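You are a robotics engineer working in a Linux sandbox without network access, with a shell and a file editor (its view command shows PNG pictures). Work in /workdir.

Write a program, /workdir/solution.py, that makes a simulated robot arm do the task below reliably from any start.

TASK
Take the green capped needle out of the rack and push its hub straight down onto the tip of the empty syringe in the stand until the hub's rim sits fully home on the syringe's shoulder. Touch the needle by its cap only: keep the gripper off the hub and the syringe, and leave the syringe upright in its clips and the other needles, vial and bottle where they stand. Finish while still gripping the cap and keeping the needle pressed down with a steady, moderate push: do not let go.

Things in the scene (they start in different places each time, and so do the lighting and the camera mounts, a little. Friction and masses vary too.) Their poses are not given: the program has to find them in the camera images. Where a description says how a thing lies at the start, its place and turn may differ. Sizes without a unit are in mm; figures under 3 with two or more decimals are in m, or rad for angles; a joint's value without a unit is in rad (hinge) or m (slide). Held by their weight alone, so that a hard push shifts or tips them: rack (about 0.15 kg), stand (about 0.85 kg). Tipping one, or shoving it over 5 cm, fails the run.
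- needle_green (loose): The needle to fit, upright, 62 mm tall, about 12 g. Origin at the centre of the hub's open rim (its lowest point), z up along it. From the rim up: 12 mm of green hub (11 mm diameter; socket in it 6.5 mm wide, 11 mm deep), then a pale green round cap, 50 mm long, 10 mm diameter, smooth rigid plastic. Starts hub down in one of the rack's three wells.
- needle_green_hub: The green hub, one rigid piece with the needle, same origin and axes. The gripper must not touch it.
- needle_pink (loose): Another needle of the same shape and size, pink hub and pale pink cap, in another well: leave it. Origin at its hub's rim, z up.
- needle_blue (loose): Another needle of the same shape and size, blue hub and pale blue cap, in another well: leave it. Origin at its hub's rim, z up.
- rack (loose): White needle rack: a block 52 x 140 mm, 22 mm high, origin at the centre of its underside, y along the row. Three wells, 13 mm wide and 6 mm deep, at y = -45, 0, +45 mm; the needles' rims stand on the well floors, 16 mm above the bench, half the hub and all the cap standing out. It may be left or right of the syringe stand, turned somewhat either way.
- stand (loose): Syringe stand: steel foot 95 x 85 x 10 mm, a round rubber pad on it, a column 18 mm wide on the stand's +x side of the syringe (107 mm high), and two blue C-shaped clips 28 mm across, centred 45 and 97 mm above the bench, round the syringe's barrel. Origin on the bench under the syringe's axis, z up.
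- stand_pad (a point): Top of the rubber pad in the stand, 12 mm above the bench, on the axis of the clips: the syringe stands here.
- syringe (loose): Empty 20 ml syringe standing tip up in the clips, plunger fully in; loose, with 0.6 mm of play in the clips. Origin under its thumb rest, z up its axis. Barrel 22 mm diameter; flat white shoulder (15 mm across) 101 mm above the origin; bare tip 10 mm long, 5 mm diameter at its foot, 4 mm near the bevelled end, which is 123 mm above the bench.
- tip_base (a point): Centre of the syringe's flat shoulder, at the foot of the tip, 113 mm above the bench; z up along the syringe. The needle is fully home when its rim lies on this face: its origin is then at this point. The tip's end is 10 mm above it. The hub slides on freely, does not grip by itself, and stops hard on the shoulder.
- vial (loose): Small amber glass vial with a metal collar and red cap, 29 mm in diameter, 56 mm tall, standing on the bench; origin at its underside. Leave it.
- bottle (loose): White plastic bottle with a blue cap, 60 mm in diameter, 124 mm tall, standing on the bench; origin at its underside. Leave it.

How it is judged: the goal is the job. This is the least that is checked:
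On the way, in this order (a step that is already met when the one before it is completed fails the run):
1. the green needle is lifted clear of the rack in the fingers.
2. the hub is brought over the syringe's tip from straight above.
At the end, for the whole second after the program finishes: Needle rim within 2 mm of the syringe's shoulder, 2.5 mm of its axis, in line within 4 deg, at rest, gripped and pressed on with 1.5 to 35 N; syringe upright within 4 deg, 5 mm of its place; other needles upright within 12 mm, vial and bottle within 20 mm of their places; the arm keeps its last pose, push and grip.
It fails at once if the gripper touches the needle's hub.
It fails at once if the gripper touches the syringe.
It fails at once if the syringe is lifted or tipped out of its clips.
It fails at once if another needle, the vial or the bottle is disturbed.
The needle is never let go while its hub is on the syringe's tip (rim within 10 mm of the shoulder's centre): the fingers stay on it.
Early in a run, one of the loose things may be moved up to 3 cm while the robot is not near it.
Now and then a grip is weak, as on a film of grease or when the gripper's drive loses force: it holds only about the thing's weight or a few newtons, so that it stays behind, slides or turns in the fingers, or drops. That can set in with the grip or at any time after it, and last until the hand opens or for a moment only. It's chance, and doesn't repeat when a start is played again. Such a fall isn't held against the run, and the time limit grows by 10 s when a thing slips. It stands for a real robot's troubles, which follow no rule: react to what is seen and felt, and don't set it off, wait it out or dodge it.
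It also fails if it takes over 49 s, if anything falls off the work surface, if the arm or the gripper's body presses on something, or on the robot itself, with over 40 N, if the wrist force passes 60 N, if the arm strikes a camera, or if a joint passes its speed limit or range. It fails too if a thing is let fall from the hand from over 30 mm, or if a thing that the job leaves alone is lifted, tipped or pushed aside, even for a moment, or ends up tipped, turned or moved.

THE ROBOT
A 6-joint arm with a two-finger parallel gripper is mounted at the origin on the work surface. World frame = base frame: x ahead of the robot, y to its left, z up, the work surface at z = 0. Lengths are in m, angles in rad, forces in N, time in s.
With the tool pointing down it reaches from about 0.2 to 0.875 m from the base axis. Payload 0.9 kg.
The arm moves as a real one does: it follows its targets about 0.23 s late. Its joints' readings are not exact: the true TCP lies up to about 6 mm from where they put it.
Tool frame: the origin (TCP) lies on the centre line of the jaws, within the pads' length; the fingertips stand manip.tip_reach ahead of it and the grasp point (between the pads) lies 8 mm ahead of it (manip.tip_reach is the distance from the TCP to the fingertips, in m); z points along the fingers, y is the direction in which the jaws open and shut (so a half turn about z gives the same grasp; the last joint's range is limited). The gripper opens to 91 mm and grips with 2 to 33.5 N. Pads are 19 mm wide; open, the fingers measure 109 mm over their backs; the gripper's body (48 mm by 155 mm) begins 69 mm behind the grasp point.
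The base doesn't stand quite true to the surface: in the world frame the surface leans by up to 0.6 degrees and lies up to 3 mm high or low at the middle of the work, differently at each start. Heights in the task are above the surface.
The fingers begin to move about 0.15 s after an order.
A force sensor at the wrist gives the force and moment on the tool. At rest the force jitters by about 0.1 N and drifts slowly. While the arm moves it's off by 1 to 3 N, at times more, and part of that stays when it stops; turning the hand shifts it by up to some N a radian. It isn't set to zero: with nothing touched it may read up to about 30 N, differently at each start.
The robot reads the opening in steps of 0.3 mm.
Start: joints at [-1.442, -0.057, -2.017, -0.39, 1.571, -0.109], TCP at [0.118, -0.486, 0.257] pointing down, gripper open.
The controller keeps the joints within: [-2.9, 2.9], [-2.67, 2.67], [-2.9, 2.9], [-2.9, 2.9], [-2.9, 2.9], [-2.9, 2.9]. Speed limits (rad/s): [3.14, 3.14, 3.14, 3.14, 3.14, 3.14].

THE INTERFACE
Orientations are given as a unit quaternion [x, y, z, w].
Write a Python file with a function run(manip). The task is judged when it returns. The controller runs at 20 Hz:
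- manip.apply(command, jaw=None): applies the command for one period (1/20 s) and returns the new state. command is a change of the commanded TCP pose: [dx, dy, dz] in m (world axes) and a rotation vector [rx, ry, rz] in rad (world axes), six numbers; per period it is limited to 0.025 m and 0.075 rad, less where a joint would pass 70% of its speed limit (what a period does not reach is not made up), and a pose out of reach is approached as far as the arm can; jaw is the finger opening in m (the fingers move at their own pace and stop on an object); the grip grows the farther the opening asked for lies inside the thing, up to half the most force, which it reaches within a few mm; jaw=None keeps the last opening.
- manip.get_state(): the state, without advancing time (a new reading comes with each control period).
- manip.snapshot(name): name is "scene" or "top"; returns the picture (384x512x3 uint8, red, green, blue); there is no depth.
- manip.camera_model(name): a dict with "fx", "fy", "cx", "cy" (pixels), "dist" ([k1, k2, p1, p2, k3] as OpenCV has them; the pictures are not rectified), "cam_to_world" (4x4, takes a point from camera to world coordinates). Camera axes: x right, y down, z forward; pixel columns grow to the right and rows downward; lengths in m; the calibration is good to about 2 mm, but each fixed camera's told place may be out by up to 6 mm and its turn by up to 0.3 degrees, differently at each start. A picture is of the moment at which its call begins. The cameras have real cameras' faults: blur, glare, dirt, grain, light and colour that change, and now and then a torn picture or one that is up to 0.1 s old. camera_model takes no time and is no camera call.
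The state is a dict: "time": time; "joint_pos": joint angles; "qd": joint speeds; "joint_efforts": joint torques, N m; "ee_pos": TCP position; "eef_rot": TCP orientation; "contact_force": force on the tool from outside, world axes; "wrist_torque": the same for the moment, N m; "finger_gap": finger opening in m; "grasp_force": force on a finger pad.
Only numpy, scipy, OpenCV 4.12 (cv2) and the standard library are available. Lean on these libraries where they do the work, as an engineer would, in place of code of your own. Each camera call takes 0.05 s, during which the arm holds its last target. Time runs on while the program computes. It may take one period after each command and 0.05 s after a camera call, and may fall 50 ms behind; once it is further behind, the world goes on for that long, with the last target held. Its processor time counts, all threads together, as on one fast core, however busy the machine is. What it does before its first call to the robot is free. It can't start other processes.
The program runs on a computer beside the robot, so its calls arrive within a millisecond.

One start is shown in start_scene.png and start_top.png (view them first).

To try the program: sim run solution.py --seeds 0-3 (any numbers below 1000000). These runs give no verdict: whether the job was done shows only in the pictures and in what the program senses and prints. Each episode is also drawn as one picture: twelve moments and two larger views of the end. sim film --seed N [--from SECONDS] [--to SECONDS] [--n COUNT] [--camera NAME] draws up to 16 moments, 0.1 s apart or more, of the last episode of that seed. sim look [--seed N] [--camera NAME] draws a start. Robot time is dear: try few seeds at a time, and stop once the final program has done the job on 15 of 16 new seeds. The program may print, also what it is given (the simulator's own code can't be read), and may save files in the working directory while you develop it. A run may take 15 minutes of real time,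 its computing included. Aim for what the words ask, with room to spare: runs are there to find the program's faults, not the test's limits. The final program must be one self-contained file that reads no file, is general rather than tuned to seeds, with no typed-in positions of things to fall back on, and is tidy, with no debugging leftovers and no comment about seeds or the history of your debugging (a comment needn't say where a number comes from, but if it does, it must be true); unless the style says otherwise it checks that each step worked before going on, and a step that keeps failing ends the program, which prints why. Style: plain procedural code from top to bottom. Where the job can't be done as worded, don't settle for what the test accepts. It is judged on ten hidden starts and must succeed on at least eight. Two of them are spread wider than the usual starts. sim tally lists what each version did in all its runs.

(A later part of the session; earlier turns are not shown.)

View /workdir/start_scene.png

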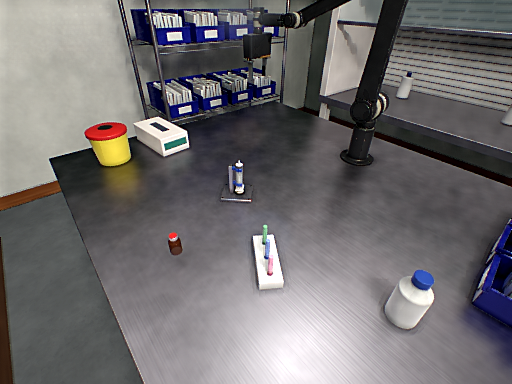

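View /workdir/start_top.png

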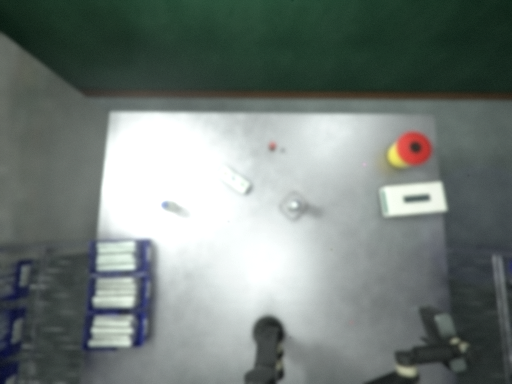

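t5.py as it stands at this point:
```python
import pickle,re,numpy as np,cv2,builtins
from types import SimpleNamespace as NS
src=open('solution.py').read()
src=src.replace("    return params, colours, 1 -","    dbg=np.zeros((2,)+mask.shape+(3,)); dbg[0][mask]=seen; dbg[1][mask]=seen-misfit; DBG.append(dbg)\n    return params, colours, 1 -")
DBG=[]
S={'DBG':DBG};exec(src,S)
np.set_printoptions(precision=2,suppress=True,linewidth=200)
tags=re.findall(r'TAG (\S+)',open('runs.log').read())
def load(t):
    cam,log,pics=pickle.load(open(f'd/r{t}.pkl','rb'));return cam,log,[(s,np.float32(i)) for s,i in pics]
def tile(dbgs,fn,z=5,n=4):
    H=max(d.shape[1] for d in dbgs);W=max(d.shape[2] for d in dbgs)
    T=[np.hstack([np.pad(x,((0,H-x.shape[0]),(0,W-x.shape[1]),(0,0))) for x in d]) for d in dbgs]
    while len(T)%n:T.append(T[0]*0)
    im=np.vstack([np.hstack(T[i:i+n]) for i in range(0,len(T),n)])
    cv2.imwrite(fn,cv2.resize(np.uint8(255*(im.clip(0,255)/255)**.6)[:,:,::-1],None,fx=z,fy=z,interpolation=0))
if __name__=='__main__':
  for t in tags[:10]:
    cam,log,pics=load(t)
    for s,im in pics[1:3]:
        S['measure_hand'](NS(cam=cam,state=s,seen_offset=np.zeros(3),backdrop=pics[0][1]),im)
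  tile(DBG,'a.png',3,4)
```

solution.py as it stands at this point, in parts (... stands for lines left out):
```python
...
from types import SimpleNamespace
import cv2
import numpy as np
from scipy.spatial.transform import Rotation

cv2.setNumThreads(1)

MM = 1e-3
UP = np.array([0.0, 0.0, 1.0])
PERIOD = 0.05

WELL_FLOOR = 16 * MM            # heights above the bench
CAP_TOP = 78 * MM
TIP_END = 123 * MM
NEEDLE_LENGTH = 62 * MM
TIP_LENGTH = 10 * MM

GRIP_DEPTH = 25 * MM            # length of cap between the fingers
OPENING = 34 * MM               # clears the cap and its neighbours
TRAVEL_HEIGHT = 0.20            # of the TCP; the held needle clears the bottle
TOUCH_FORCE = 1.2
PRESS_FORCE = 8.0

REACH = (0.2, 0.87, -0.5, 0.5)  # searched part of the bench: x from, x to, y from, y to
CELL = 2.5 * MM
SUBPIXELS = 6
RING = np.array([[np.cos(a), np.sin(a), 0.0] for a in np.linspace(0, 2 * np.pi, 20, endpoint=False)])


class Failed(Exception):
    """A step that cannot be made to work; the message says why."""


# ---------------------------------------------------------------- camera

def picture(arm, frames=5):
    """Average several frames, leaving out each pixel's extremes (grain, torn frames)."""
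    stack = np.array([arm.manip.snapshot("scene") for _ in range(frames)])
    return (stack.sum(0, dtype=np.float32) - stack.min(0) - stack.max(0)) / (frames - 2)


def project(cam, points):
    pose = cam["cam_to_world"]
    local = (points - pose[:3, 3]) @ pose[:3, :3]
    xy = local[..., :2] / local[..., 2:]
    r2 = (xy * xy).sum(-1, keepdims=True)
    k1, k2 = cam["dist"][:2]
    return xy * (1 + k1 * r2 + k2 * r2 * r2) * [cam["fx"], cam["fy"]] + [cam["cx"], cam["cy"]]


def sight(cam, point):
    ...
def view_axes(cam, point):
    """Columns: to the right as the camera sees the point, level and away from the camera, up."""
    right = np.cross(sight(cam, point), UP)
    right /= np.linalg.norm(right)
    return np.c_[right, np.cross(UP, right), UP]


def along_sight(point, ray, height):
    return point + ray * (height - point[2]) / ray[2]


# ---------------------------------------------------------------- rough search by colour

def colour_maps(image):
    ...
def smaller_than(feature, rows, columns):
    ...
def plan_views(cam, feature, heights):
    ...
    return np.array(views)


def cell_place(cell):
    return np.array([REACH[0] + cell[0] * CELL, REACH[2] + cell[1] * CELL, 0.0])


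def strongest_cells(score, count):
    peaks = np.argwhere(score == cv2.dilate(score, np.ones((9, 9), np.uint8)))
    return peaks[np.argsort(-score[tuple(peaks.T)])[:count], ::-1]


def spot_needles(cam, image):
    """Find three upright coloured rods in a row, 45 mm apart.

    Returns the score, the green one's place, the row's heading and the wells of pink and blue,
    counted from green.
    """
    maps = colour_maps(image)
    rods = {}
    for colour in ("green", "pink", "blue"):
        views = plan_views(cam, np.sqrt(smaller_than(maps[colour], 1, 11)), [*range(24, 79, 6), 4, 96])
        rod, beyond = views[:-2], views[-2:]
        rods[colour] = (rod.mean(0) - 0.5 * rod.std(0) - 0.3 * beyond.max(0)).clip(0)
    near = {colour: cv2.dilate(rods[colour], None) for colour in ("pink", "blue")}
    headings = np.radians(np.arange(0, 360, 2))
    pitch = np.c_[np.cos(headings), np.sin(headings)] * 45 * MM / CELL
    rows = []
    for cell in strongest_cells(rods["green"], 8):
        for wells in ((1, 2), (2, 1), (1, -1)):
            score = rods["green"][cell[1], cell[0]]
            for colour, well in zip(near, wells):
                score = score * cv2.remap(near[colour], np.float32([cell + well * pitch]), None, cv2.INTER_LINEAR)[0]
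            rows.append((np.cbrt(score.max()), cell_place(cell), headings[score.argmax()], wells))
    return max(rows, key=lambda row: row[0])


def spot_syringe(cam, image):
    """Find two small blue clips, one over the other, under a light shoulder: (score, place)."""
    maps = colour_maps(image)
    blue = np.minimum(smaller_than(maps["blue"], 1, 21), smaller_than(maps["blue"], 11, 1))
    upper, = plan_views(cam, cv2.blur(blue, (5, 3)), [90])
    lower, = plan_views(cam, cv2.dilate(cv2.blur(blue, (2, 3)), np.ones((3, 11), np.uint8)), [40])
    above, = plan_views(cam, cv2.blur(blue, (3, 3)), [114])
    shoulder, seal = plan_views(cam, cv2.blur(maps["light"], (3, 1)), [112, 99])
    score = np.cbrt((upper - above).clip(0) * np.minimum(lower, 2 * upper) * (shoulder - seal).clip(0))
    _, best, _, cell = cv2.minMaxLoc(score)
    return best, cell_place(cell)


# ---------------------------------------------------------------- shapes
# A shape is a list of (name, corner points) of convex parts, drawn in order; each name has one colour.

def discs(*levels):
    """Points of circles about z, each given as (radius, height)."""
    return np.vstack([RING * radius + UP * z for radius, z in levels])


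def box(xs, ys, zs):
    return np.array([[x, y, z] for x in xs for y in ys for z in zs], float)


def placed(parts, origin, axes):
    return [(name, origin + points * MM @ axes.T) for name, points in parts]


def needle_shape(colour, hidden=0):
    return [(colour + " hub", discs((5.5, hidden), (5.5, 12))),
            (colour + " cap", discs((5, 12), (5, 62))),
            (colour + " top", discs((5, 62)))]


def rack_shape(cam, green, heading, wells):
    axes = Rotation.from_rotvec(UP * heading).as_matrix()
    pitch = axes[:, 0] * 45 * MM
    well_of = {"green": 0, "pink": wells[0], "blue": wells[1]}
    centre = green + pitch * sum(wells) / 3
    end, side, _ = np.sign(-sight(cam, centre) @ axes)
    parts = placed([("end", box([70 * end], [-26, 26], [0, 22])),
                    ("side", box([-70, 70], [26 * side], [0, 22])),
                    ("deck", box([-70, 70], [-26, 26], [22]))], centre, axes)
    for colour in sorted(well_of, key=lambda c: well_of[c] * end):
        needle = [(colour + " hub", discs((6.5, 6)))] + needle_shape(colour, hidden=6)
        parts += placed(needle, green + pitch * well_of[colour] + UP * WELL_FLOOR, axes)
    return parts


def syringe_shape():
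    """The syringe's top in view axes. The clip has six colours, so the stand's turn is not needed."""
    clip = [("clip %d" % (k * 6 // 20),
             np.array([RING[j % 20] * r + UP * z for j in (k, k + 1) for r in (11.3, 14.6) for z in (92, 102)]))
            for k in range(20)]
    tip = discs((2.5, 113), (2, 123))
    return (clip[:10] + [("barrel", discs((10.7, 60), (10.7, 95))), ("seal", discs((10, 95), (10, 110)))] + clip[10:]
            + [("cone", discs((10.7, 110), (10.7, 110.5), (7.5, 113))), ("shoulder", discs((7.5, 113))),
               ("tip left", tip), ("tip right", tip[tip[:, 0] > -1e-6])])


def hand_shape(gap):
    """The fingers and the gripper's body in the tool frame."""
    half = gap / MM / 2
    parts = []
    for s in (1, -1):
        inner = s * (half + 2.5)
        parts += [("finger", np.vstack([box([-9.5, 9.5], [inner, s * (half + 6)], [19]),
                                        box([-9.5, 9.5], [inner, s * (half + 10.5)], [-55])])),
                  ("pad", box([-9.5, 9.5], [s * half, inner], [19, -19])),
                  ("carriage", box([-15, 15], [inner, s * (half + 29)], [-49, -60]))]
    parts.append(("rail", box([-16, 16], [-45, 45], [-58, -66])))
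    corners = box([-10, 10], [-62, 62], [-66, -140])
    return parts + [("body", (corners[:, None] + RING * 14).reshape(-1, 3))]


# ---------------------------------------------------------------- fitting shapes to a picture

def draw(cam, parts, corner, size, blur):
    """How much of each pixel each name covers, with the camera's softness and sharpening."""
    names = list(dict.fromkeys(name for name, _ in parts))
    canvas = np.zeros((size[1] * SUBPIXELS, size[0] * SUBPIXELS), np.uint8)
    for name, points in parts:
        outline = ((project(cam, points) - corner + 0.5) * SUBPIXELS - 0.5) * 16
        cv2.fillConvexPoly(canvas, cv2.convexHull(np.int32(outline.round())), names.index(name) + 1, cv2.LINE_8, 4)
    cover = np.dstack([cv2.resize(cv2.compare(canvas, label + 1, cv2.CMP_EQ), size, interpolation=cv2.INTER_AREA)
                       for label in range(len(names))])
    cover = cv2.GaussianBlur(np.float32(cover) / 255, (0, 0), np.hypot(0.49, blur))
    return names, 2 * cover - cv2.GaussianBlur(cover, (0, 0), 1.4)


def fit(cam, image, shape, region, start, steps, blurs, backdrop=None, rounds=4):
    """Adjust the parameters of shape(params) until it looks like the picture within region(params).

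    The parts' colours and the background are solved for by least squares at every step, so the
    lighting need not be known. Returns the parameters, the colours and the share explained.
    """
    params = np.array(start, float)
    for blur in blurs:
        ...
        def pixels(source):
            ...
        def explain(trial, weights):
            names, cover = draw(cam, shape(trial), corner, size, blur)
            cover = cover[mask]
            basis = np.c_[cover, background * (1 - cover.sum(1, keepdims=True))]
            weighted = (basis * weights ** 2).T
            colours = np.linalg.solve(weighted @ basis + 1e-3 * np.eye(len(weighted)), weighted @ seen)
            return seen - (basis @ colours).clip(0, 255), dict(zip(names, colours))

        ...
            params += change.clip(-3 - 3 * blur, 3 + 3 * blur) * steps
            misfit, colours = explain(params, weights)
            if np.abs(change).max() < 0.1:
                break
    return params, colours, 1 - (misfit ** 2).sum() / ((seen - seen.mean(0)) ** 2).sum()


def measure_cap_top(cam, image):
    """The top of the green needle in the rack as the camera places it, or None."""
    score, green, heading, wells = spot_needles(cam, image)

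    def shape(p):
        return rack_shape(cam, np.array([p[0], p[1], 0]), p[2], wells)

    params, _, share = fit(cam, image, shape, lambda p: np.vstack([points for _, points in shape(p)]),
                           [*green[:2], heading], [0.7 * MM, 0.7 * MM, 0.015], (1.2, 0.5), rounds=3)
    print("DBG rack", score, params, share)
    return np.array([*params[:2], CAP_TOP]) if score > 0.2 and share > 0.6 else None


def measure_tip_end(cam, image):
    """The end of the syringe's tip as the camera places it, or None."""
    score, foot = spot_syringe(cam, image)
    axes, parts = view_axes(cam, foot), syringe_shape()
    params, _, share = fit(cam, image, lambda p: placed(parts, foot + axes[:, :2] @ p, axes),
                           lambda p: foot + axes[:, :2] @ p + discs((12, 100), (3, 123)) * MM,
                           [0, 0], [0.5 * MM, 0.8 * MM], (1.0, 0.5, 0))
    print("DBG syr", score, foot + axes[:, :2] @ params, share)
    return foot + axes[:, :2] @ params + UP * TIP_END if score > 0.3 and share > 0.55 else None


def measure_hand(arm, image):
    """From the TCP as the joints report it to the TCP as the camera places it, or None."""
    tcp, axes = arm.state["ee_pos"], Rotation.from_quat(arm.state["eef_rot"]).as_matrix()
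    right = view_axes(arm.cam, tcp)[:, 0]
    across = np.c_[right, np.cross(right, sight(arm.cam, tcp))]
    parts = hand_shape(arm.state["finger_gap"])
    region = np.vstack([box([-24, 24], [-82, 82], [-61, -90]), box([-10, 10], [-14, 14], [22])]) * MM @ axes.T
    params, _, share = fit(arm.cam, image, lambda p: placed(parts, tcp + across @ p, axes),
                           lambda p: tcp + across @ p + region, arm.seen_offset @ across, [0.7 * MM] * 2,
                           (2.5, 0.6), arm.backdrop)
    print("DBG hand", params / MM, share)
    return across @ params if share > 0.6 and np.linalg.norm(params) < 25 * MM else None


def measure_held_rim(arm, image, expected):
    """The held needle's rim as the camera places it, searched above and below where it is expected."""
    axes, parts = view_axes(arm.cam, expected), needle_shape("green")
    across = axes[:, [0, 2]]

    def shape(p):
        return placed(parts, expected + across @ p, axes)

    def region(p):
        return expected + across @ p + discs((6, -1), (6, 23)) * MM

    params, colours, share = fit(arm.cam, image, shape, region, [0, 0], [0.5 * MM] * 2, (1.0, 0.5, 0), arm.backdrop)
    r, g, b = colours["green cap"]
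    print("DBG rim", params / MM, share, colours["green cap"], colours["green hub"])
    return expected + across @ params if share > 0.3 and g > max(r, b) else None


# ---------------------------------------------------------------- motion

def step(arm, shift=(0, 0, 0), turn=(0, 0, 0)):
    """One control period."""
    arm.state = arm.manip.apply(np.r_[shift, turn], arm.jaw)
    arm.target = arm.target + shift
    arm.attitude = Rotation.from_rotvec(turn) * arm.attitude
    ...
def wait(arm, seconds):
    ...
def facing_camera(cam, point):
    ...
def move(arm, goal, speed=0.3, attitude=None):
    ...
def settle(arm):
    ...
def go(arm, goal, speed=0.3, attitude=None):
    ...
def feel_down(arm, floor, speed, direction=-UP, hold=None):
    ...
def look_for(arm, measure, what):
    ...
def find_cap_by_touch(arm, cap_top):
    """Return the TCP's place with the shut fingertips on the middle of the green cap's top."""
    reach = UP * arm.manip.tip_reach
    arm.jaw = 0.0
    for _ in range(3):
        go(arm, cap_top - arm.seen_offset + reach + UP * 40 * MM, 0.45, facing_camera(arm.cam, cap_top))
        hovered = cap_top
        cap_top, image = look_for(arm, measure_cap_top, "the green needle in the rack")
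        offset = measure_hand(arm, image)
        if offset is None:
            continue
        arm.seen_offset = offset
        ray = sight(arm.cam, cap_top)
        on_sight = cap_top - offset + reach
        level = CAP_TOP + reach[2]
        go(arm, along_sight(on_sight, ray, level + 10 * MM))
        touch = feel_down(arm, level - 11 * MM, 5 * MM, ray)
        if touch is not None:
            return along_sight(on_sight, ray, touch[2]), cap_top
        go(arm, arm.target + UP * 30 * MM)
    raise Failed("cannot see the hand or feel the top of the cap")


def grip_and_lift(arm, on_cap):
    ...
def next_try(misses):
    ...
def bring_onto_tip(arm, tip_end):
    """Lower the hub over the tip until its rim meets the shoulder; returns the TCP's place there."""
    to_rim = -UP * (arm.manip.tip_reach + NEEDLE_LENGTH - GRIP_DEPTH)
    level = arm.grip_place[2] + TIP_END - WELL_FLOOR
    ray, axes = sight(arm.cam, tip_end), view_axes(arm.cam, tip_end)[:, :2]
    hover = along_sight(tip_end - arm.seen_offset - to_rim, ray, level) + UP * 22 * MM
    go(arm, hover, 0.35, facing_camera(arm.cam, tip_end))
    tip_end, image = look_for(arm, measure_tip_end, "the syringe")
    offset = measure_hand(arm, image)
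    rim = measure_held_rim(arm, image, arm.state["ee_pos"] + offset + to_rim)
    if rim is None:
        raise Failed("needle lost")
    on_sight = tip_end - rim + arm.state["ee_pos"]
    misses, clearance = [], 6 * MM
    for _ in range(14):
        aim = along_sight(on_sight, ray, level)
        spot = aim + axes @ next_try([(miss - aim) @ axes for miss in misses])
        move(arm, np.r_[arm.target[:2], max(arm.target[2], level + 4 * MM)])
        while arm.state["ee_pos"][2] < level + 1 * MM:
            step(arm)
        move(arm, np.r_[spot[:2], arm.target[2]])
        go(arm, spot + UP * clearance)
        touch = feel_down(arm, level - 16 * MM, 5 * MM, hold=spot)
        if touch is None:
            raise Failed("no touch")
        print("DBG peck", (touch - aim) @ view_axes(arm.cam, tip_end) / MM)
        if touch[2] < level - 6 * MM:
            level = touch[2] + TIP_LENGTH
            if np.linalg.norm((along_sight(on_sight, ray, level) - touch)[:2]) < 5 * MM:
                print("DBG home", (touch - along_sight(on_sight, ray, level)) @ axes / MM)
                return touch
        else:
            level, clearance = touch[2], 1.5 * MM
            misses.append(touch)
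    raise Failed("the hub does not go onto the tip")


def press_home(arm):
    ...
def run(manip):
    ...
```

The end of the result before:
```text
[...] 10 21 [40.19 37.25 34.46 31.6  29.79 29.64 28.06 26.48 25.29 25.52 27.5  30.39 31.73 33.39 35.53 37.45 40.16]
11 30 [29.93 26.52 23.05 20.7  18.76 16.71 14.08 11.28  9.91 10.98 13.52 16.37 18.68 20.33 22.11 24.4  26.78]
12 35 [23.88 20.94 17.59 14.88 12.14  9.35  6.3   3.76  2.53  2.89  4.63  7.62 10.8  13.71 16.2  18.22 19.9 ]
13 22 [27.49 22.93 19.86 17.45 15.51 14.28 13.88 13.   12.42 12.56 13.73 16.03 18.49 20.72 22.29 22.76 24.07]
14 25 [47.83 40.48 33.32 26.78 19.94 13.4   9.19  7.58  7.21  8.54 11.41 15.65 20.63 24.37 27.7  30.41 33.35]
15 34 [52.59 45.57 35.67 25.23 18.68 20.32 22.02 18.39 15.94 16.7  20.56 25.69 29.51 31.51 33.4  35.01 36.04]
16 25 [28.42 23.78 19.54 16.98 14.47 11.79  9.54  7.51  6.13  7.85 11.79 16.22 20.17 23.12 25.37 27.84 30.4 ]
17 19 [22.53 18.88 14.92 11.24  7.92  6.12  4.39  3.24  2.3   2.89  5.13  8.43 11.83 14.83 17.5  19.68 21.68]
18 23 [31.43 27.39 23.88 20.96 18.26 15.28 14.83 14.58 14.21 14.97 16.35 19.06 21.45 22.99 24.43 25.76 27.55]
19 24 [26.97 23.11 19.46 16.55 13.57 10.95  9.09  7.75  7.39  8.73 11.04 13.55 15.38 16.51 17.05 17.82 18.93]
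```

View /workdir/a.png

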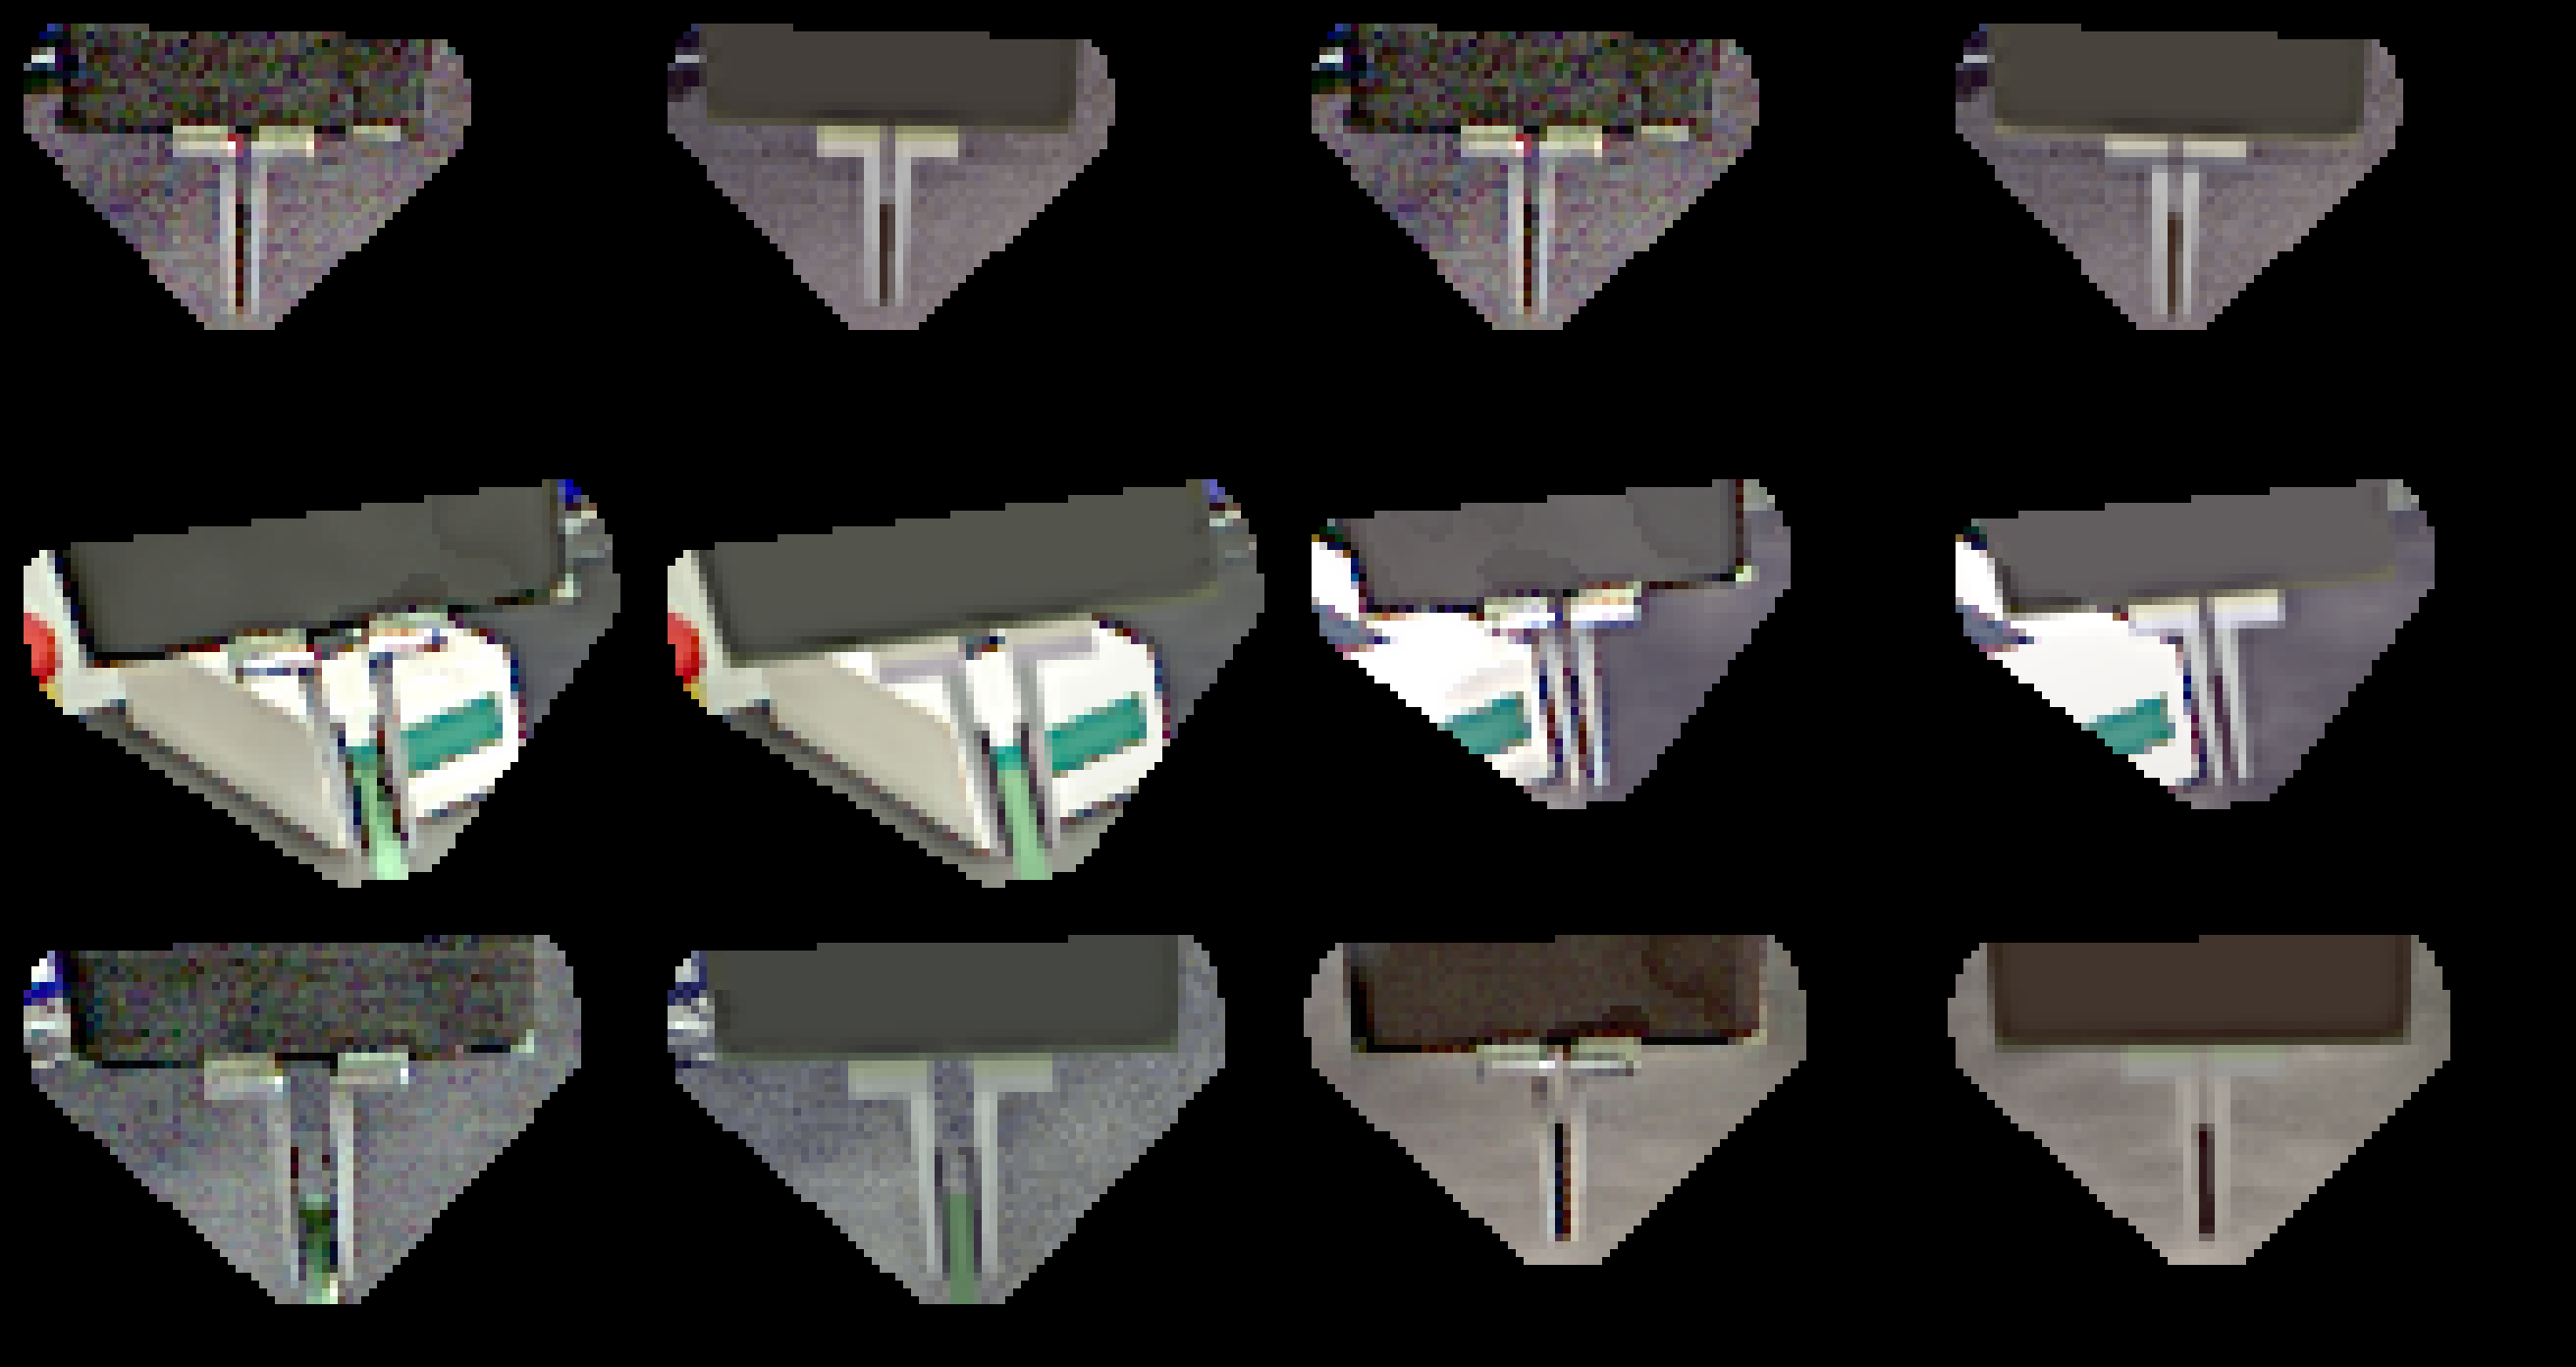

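```bash
cd /workdir; cp solution.py v4.py; python3 - <<'E'
s=open('solution.py').read()
def sub(a,b):
    global s
    assert s.count(a)==1,a
    s=s.replace(a,b)
def between(a,b,new):
    global s
    i=s.index(a);j=s.index(b,i) if b else len(s)
    s=s[:i]+new+s[j:]

between('WELL_FLOOR =','RING =','''WELL_FLOOR = 16 * MM            # heights above the bench
RACK_DECK = 22 * MM
CAP_TOP = 78 * MM
TIP_END = 123 * MM
NEEDLE_LENGTH = 62 * MM
TIP_LENGTH = 10 * MM

GRIP_DEPTH = 25 * MM            # length of cap between the fingers
MOST_SINK = 18 * MM             # the cap may slide this far up the fingers; they stay off the hub
OPENING = 34 * MM               # clears the cap and its neighbours
TRAVEL_HEIGHT = 0.21            # of the TCP; the held needle clears the bottle
CREEP = 5 * MM                  # per second, towards a touch
TOUCH_FORCE = 1.2
PRESS_FORCE = 6.0

REACH = (0.2, 0.87, -0.47, 0.47)  # searched part of the bench: x from, x to, y from, y to
CELL = 2.5 * MM
SUBPIXELS = 6
''')

between('def picture(','def project(','''def blend(frames):
    """Average frames, leaving out each pixel's extremes (grain, torn frames)."""
    stack = np.array(frames)
    return (stack.sum(0, dtype=np.float32) - stack.min(0) - stack.max(0)) / (len(frames) - 2)


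def picture(arm):
    return blend([arm.manip.snapshot("scene") for _ in range(5)])


def swept_pictures(arm):
    """Take frames while the hand drifts by about a pixel, which evens out the jags of its edges.

    Returns one blend that is sharp for the scene, one that is sharp for the hand, and the TCP in it.
    """
    pixel = np.linalg.norm(arm.target - arm.cam["cam_to_world"][:3, 3]) / arm.cam["fx"]
    drift = view_axes(arm.cam, arm.target) @ [1.0, 0, -1.15] * pixel / 7
    step(arm, 2 * drift)
    wait(arm, 0.1)
    places, frames = [], []
    for _ in range(7):
        places.append(step(arm, drift)["ee_pos"])
        frames.append(arm.manip.snapshot("scene"))
    tcp = np.mean(places, axis=0)
    shifts = project(arm.cam, tcp) - project(arm.cam, np.array(places))
    aligned = [cv2.warpAffine(frame, np.c_[np.eye(2), shift], frame.shape[1::-1], flags=cv2.INTER_CUBIC)
               for frame, shift in zip(frames, shifts)]
    return blend(frames), blend(aligned), tcp


''')

between('def strongest_cells','def spot_needles','''def strongest_cells(score, count, near):
    """The highest peaks of a plan view; only those within 6 cm of `near`, if it is given."""
    cells = np.argwhere(score == cv2.dilate(score, np.ones((9, 9), np.uint8)))[:, ::-1]
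    if near is not None:
        cells = cells[np.linalg.norm(cells * CELL + REACH[::2] - near[:2], axis=1) < 0.06]
    return cells[np.argsort(-score[cells[:, 1], cells[:, 0]])[:count]]


''')
sub('def spot_needles(cam, image):','def spot_needles(cam, image, near):')
sub('near = {colour: cv2.dilate','others = {colour: cv2.dilate')
sub('strongest_cells(rods["green"], 8)','strongest_cells(rods["green"], 8, near)')
sub('zip(near, wells)','zip(others, wells)')
sub('cv2.remap(near[colour]','cv2.remap(others[colour]')
sub('''def spot_syringe(cam, image):
    """Find two small blue clips, one over the other, under a light shoulder: (score, place)."""''','''def spot_syringe(cam, image, near):
    """Find two small blue clips, one over the other, under a light shoulder: a few (score, place)."""''')
sub('''    _, best, _, cell = cv2.minMaxLoc(score)
    return best, cell_place(cell)
''','''    return [(score[cell[1], cell[0]], cell_place(cell)) for cell in strongest_cells(score, 3, near)]
''')
sub('''# A shape is a list of (name, corner points) of convex parts, drawn in order; each name has one colour.''','''# A shape is a list of convex parts, drawn in order: (name, corner points) or (name, corner points,
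# brightness). Parts with the same name have the same colour.''')
sub('''    return [(name, origin + points * MM @ axes.T) for name, points in parts]''','''    return [(name, origin + points * MM @ axes.T, *rest) for name, points, *rest in parts]''')
between('def needle_shape','def rack_shape','''def held_needle_shape(shading):
    """The needle in view axes, lit more from one side. The cap is in bands, for the hand's shadow."""
    parts = []
    for name, radius, low, high in (("hub", 5.5, 0, 12), ("cap", 5, 12, 21), ("mid cap", 5, 21, 29),
                                    ("upper cap", 5, 29, 62)):
        points = discs((radius, low), (radius, high))
        for left, middle in ((-1.01, -0.65), (-0.31, 0.0), (0.3, 0.65)):
            parts.append((name, points[points[:, 0] > left * radius], 1 + middle * np.clip(shading, -1.2, 1.2)))
    return parts


''')
sub('''        needle = [(colour + " hub", discs((6.5, 6)))] + needle_shape(colour, hidden=6)
''','''        needle = [(colour + " hub", discs((6.5, 6))), (colour + " hub", discs((5.5, 6), (5.5, 12))),
                  (colour + " cap", discs((5, 12), (5, 62))), (colour + " top", discs((5, 62)))]
''')
between('def hand_shape','# ------','''def finger_shape(gap):
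    """The fingers in the tool frame."""
    half = gap / MM / 2
    parts = []
    for s in (1, -1):
        inner = s * (half + 2.6)
        parts += [("finger", np.vstack([box([-9.5, 9.5], [inner, s * (half + 6)], [19]),
                                        box([-9.5, 9.5], [inner, s * (half + 10.3)], [-55])])),
                  ("pad", box([-9.5, 9.5], [s * half, inner], [19, -19])),
                  ("mount", box([-17, 17], [inner, s * (half + 28.5)], [-50, -60])),
                  ("carriage", box([-16.5, 16.5], [inner, s * (half + 28.5)], [-56.5, -70]))]
    return parts


def hand_shape(gap):
    """The fingers, whatever is between them and the gripper's body in the tool frame."""
    corners = box([-6.5, 6.5], [-58.5, 58.5], [-67.5, -140])
    return ([("held", box([-5, 5], [-gap / MM / 2, gap / MM / 2], [-4, 40]))] * int(gap > 5 * MM) + finger_shape(gap)
            + [("lip", box([-21, 21], [-74, 74], [-64, -72])), ("body", (corners[:, None] + RING * 17.5).reshape(-1, 3))])


''')
between('def draw(','def fit(','''def draw(cam, parts, corner, size, blur):
    """One layer per name and a last one for the background, as soft and sharpened as the camera's."""
    names = list(dict.fromkeys(part[0] for part in parts))
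    canvas = np.zeros((size[1] * SUBPIXELS, size[0] * SUBPIXELS), np.uint8)
    tones = np.zeros((len(names) + 1, 256), np.uint8)
    tones[-1, 0] = 128
    for label, (name, points, *brightness) in enumerate(parts, 1):
        outline = ((project(cam, points) - corner + 0.5) * SUBPIXELS - 0.5) * 16
        cv2.fillConvexPoly(canvas, cv2.convexHull(np.int32(outline.round())), label, cv2.LINE_8, 4)
        tones[names.index(name), label] = 128 * (brightness[0] if brightness else 1)
    layers = np.dstack([cv2.resize(cv2.LUT(canvas, tone), size, interpolation=cv2.INTER_AREA) for tone in tones])
    layers = cv2.GaussianBlur(np.float32(layers) / 128, (0, 0), np.hypot(0.49, blur))
    return names, 2 * layers - cv2.GaussianBlur(layers, (0, 0), 1.4)


''')
sub('''            names, cover = draw(cam, shape(trial), corner, size, blur)
            cover = cover[mask]
            basis = np.c_[cover, background * (1 - cover.sum(1, keepdims=True))]
''','''            names, layers = draw(cam, shape(trial), corner, size, blur)
            layers = layers[mask]
            basis = np.c_[layers[:, :-1], background * layers[:, -1:]]
''')
between('def measure_cap_top','# ---------------------------------------------------------------- motion','''def measure_rack(cam, image, near=None):
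    """The top of the green needle in its well as the camera places it and the row's heading, or None."""
    score, green, heading, wells = spot_needles(cam, image, near)

    def shape(p):
        return rack_shape(cam, np.array([p[0], p[1], 0]), p[2], wells)

    params, colours, share = fit(cam, image, shape, lambda p: np.vstack([part[1] for part in shape(p)]),
                                 [*green[:2], heading], [0.7 * MM, 0.7 * MM, 0.015], (1.2, 0.5), rounds=3)
    greenness = [np.log(colours[name].clip(0) + 20) @ [-0.5, 1, -0.5] for name in ("green cap", "deck")]
    print("DBG rack", score, params, share, greenness[0] - greenness[1])
    if score < 0.2 or share < 0.6 or greenness[0] - greenness[1] < 0.05:
        return None
    return np.array([*params[:2], CAP_TOP]), params[2]


def fit_syringe(cam, image, foot):
    axes, parts = view_axes(cam, foot), syringe_shape()
    params, _, share = fit(cam, image, lambda p: placed(parts, foot + axes[:, :2] @ p, axes),
                           lambda p: foot + axes[:, :2] @ p + discs((12, 100), (3, 123)) * MM,
                           [0, 0], [0.5 * MM, 0.8 * MM], (1.0, 0.5, 0))
    return share, foot + axes[:, :2] @ params + UP * TIP_END


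def measure_tip_end(cam, image, near=None):
    """The end of the syringe's tip as the camera places it, or None."""
    spots = spot_syringe(cam, image, near)
    fits = [(score, *fit_syringe(cam, image, foot)) for score, foot in spots if score >= 0.7 * spots[0][0]]
    score, share, tip_end = max(fits, key=lambda f: f[0] * f[1] ** 2)
    print("DBG syr", fits)
    return tip_end if score > 0.3 and share > 0.5 else None


def measure_hand(arm, image, tcp):
    """From the TCP as the joints report it to the TCP as the camera places it, or None."""
    axes = Rotation.from_quat(arm.state["eef_rot"]).as_matrix()
    right = view_axes(arm.cam, tcp)[:, 0]
    across = np.c_[right, np.cross(right, sight(arm.cam, tcp))]
    parts = hand_shape(arm.state["finger_gap"])
    region = np.vstack([box([-24, 24], [-82, 82], [-61, -85]), box([-10, 10], [-14, 14], [22])]) * MM @ axes.T
    params, _, share = fit(arm.cam, image, lambda p: placed(parts, tcp + across @ p, axes),
                           lambda p: tcp + across @ p + region, arm.seen_offset @ across, [0.7 * MM] * 2,
                           (2.5, 1.2, 0.5), arm.backdrop, rounds=3)
    print("DBG hand", params / MM, share)
    return across @ params if share > 0.55 and np.linalg.norm(params) < 25 * MM else None


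def measure_held_rim(arm, image, hand, expected, slides, behind=()):
    """The held needle's rim as the camera places it.

    `hand` is the TCP as the camera places it. The search starts from the best of the places
    `slides` mm above `expected`. `behind` is the shape of anything under the hub.
    """
    axes = view_axes(arm.cam, expected)
    across = axes[:, [0, 2]]
    fingers = placed(finger_shape(arm.state["finger_gap"]), hand, arm.attitude.as_matrix())
    backdrop = None if behind else arm.backdrop

    def shape(p):
        return [*behind, *placed(held_needle_shape(p[2]), expected + across @ p[:2], axes), *fingers]

    def whole_range(_):
        return expected + discs((6, min(slides) - 3), (6, 36)) * MM

    def lower_end(p):
        return expected + across @ p[:2] + discs((6, -1), (6, 24)) * MM

    steps = [0.5 * MM, 0.5 * MM, 0.15]
    trials = [fit(arm.cam, image, shape, whole_range, [0, slide * MM, 0], steps, (0.6,), backdrop, rounds=0)
              for slide in slides]
    start = max(trials, key=lambda trial: trial[2])[0]
    params, colours, share = fit(arm.cam, image, shape, lower_end, start, steps, (0.8, 0.3), backdrop)
    print("DBG rim", start[1] / MM, params / [MM, MM, 1], share, colours["cap"], colours["hub"])
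    return expected + across @ params[:2]


''')
open('solution.py','w').write(s)
E
cat > t10.py <<'E'
from t5 import *
from scipy.spatial.transform import Rotation
import time
A=[];B=[]
for t in tags[:10]:
    cam,log,pics=load(t);print('--',t)
    S['measure_rack'](cam,pics[0][1]);S['measure_tip_end'](cam,pics[0][1])
    s,im=pics[2]
    arm=NS(cam=cam,state=s,seen_offset=np.zeros(3),backdrop=pics[0][1],attitude=Rotation.from_quat(s['eef_rot']))
    tip=S['measure_tip_end'](cam,im)
    t0=time.process_time()
    off=S['measure_hand'](arm,im,s['ee_pos']);h=s['ee_pos']+off
    rim=S['measure_held_rim'](arm,im,h,h-[0,0,.056],range(-12,17,2));A.append(DBG[-1])
    print('t',time.process_time()-t0)
    if len(pics)>3:
        s2,im=pics[-1];d=s2['ee_pos']-s['ee_pos'];foot=tip-[0,0,.123]
        ray=S['sight'](cam,tip);k=S['along_sight'](rim+d,ray,.113)-(rim+d)
        S['measure_held_rim'](arm,im,h+d+k,tip-[0,0,.01],range(-2,13,2),S['placed'](S['syringe_shape'](),foot,S['view_axes'](cam,foot)));B.append(DBG[-1])
        print('pred',(rim+d+k-tip)@S['view_axes'](cam,foot)*1e3)
tile(A+B,'a.png',12,5)
E
python3 t10.py
```

View /workdir/a.png

```text
-- 92044_474
DBG rack 0.4747619 [0.57 0.21 4.12] 0.8821449321645137 0.24171350479679532
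DBG syr [(np.float32(0.7586286), np.float64(0.8479531555121329), array([ 0.53, -0.12,  0.12]))]
DBG syr [(np.float32(0.7717392), np.float64(0.8529067672125374), array([ 0.53, -0.12,  0.12]))]
DBG hand [0.49 5.58] 0.7578471907249537
DBG rim 10.0 [ 0.99 11.43  0.39] 0.758944251548364 [101.   138.96  99.58] [149.07 194.35 150.72]
t 0.2736071980000001
DBG rim 12.0 [-0.76 12.14  0.31] 0.8499285865208766 [114.04 166.32 118.78] [157.21 203.04 163.43]
pred [ -1.2   20.94 -10.  ]
-- 92724_455
DBG rack 0.5388473 [ 0.5  -0.29  1.94] 0.9066829537764272 0.2559282935543665
DBG syr [(np.float32(1.1232389), np.float64(0.8757438360716371), array([0.58, 0.15, 0.12]))]
DBG syr [(np.float32(1.1223346), np.float64(0.8607717116526881), array([0.58, 0.15, 0.12]))]
DBG hand [-3.98 -3.78] 0.9655846020998482
DBG rim 0.0 [1.08 0.99 0.7 ] 0.8402401351177676 [51.23 83.85 59.68] [21.89 47.69 24.1 ]
t 0.2755180239999997
DBG rim 8.0 [0.02 8.96 0.63] 0.744494693352495 [37.16 65.62 43.7 ] [45.01 74.61 50.89]
pred [  0.14  -1.73 -10.  ]
-- 93873_505
DBG rack 0.50320256 [0.58 0.18 4.6 ] 0.8481949495519918 0.2776543418250972
DBG syr [(np.float32(0.75290716), np.float64(0.9063835041637741), array([ 0.7 , -0.15,  0.12]))]
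DBG syr [(np.float32(0.74103326), np.float64(0.9028826509863469), array([ 0.7 , -0.15,  0.12]))]
DBG hand [ 2.02 -6.42] 0.9267543978909258
DBG rim 2.0 [0.31 2.05 0.12] 0.917869872730791 [158.73 224.98 164.93] [ 66.92 142.6   70.75]
t 0.19997018599999983
DBG rim 2.0 [-0.82  1.2   0.11] 0.9133984129010941 [152.37 218.96 159.25] [ 67.83 141.33  72.78]
pred [ -0.96   0.73 -10.  ]
-- 93367_449
DBG rack 0.32990128 [ 0.58 -0.26  4.94] 0.955451444067543 0.18595543416430482
DBG syr [(np.float32(0.7228883), np.float64(0.8802640766900018), array([0.54, 0.09, 0.12]))]
DBG syr [(np.float32(0.74414635), np.float64(0.8844175140501761), array([0.54, 0.09, 0.12]))]
DBG hand [-1.42  0.68] 0.8786513714286608
DBG rim 0.0 [-0.16 -0.76  0.02] 0.9400502348092817 [217.43 237.83 224.38] [ 84.61 176.36  92.84]
t 0.2685765560000002
DBG rim 2.0 [-0.25  0.97  0.01] 0.8525334144379542 [198.99 237.24 209.21] [ 89.2  151.95  86.51]
pred [ -0.49  -0.22 -10.  ]
-- 93953_259
DBG rack 0.54652965 [0.61 0.16 4.33] 0.8811946394698561 0.1736062937668228
DBG syr [(np.float32(0.9041067), np.float64(0.8810053133238249), array([ 0.56, -0.29,  0.12]))]
DBG syr [(np.float32(0.87816256), np.float64(0.8729349031386787), array([ 0.56, -0.29,  0.12]))]
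DBG hand [-0.05  2.8 ] 0.9418917050991281
DBG rim 0.0 [ 1.39 -0.04  0.79] 0.7883335730107508 [53.09 87.14 62.15] [25.22 53.07 32.18]
t 0.18750102900000076
-- 92677_490
DBG rack 0.52386856 [ 0.41 -0.21  1.42] 0.9267299213538642 0.26053970769107027
DBG syr [(np.float32(0.96114486), np.float64(0.8465800939925384), array([0.5 , 0.28, 0.12]))]
DBG syr [(np.float32(0.9367404), np.float64(0.8340267172699556), array([0.5 , 0.28, 0.12]))]
DBG hand [-4.63 -0.38] 0.9312399758776516
DBG rim 6.0 [1.38 5.98 0.59] 0.7932665828471983 [113.56 155.22 113.97] [68.52 99.53 60.66]
t 0.2726018210000003
DBG rim 0.0 [-0.24  0.6   0.02] 0.8650921573184364 [102.89 137.16  97.98] [55.27 81.77 53.94]
pred [  2.17  -1.41 -10.  ]
-- 92579_476
DBG rack 0.5345962 [0.49 0.28 4.67] 0.9076588877941287 0.09651346224699076
DBG syr [(np.float32(0.9849272), np.float64(0.9066235433242407), array([ 0.57, -0.11,  0.12]))]
DBG syr [(np.float32(0.96590865), np.float64(0.8961320290518114), array([ 0.57, -0.11,  0.12]))]
DBG hand [-4.08  0.4 ] 0.9131925717576569
DBG rim 4.0 [1.15 1.76 0.74] 0.838964504371206 [57.5  78.   55.78] [34.52 40.   28.45]
t 0.2498221910000007
DBG rim 12.0 [ 0.33 12.54  0.35] 0.8815362778274246 [67.78 87.38 63.48] [ 79.18 102.5   77.33]
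pred [  0.7   -0.76 -10.  ]
-- 91224_473
DBG rack 0.6413539 [ 0.66 -0.14  4.71] 0.9157969411067741 0.2905181046003116
DBG syr [(np.float32(0.775903), np.float64(0.9544501696819311), array([0.61, 0.24, 0.12]))]
DBG syr [(np.float32(0.7720123), np.float64(0.9487767915111558), array([0.61, 0.24, 0.12]))]
DBG hand [-1.26  1.55] 0.8854864293953857
DBG rim 0.0 [-0.18 -0.09 -0.12] 0.7972683752901331 [ 98.22 136.24 102.04] [35.15 77.07 41.22]
t 0.24580256700000014
DBG rim 2.0 [ 0.2   0.83 -0.13] 0.9220580933862887 [ 99.8  136.99 101.69] [48.18 71.86 43.84]
pred [ -0.42  -0.18 -10.  ]
-- 95537_504
DBG rack 0.62423533 [0.33 0.37 5.43] 0.8339753065857047 0.30106742838334544
DBG syr [(np.float32(0.7103814), np.float64(0.8617025553472971), array([ 0.59, -0.06,  0.12]))]
DBG syr [(np.float32(0.66644585), np.float64(0.8651485741170999), array([ 0.59, -0.06,  0.12]))]
DBG hand [-4.06 -1.32] 0.9857590923250493
DBG rim 0.0 [0.55 1.09 0.28] 0.9330770946418872 [59.47 63.94 48.72] [51.   52.68 52.76]
t 0.22490326899999857
DBG rim 4.0 [-0.55  2.84  0.07] 0.9134772961082788 [76.99 89.07 71.9 ] [50.68 62.17 59.72]
pred [ -0.29   1.09 -10.  ]
-- 93129_436
DBG rack 0.5249544 [ 0.51 -0.11  5.03] 0.904850386542968 0.25537384732330093
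DBG syr [(np.float32(0.6034371), np.float64(0.8498767538135048), array([0.53, 0.14, 0.12]))]
DBG syr [(np.float32(0.5995172), np.float64(0.8448820215872855), array([0.53, 0.14, 0.12]))]
DBG hand [0.2  0.32] 0.9443664134668698
DBG rim 0.0 [1.61 0.39 0.59] 0.8554849431888732 [128.5  166.69 119.74] [ 60.5  104.51  52.49]
t 0.27941013200000064
DBG rim 12.0 [ 0.35 12.07  0.39] 0.8157879908534671 [ 82.91 109.03  72.91] [133.77 172.57 124.23]
pred [  0.56  -1.96 -10.  ]
```

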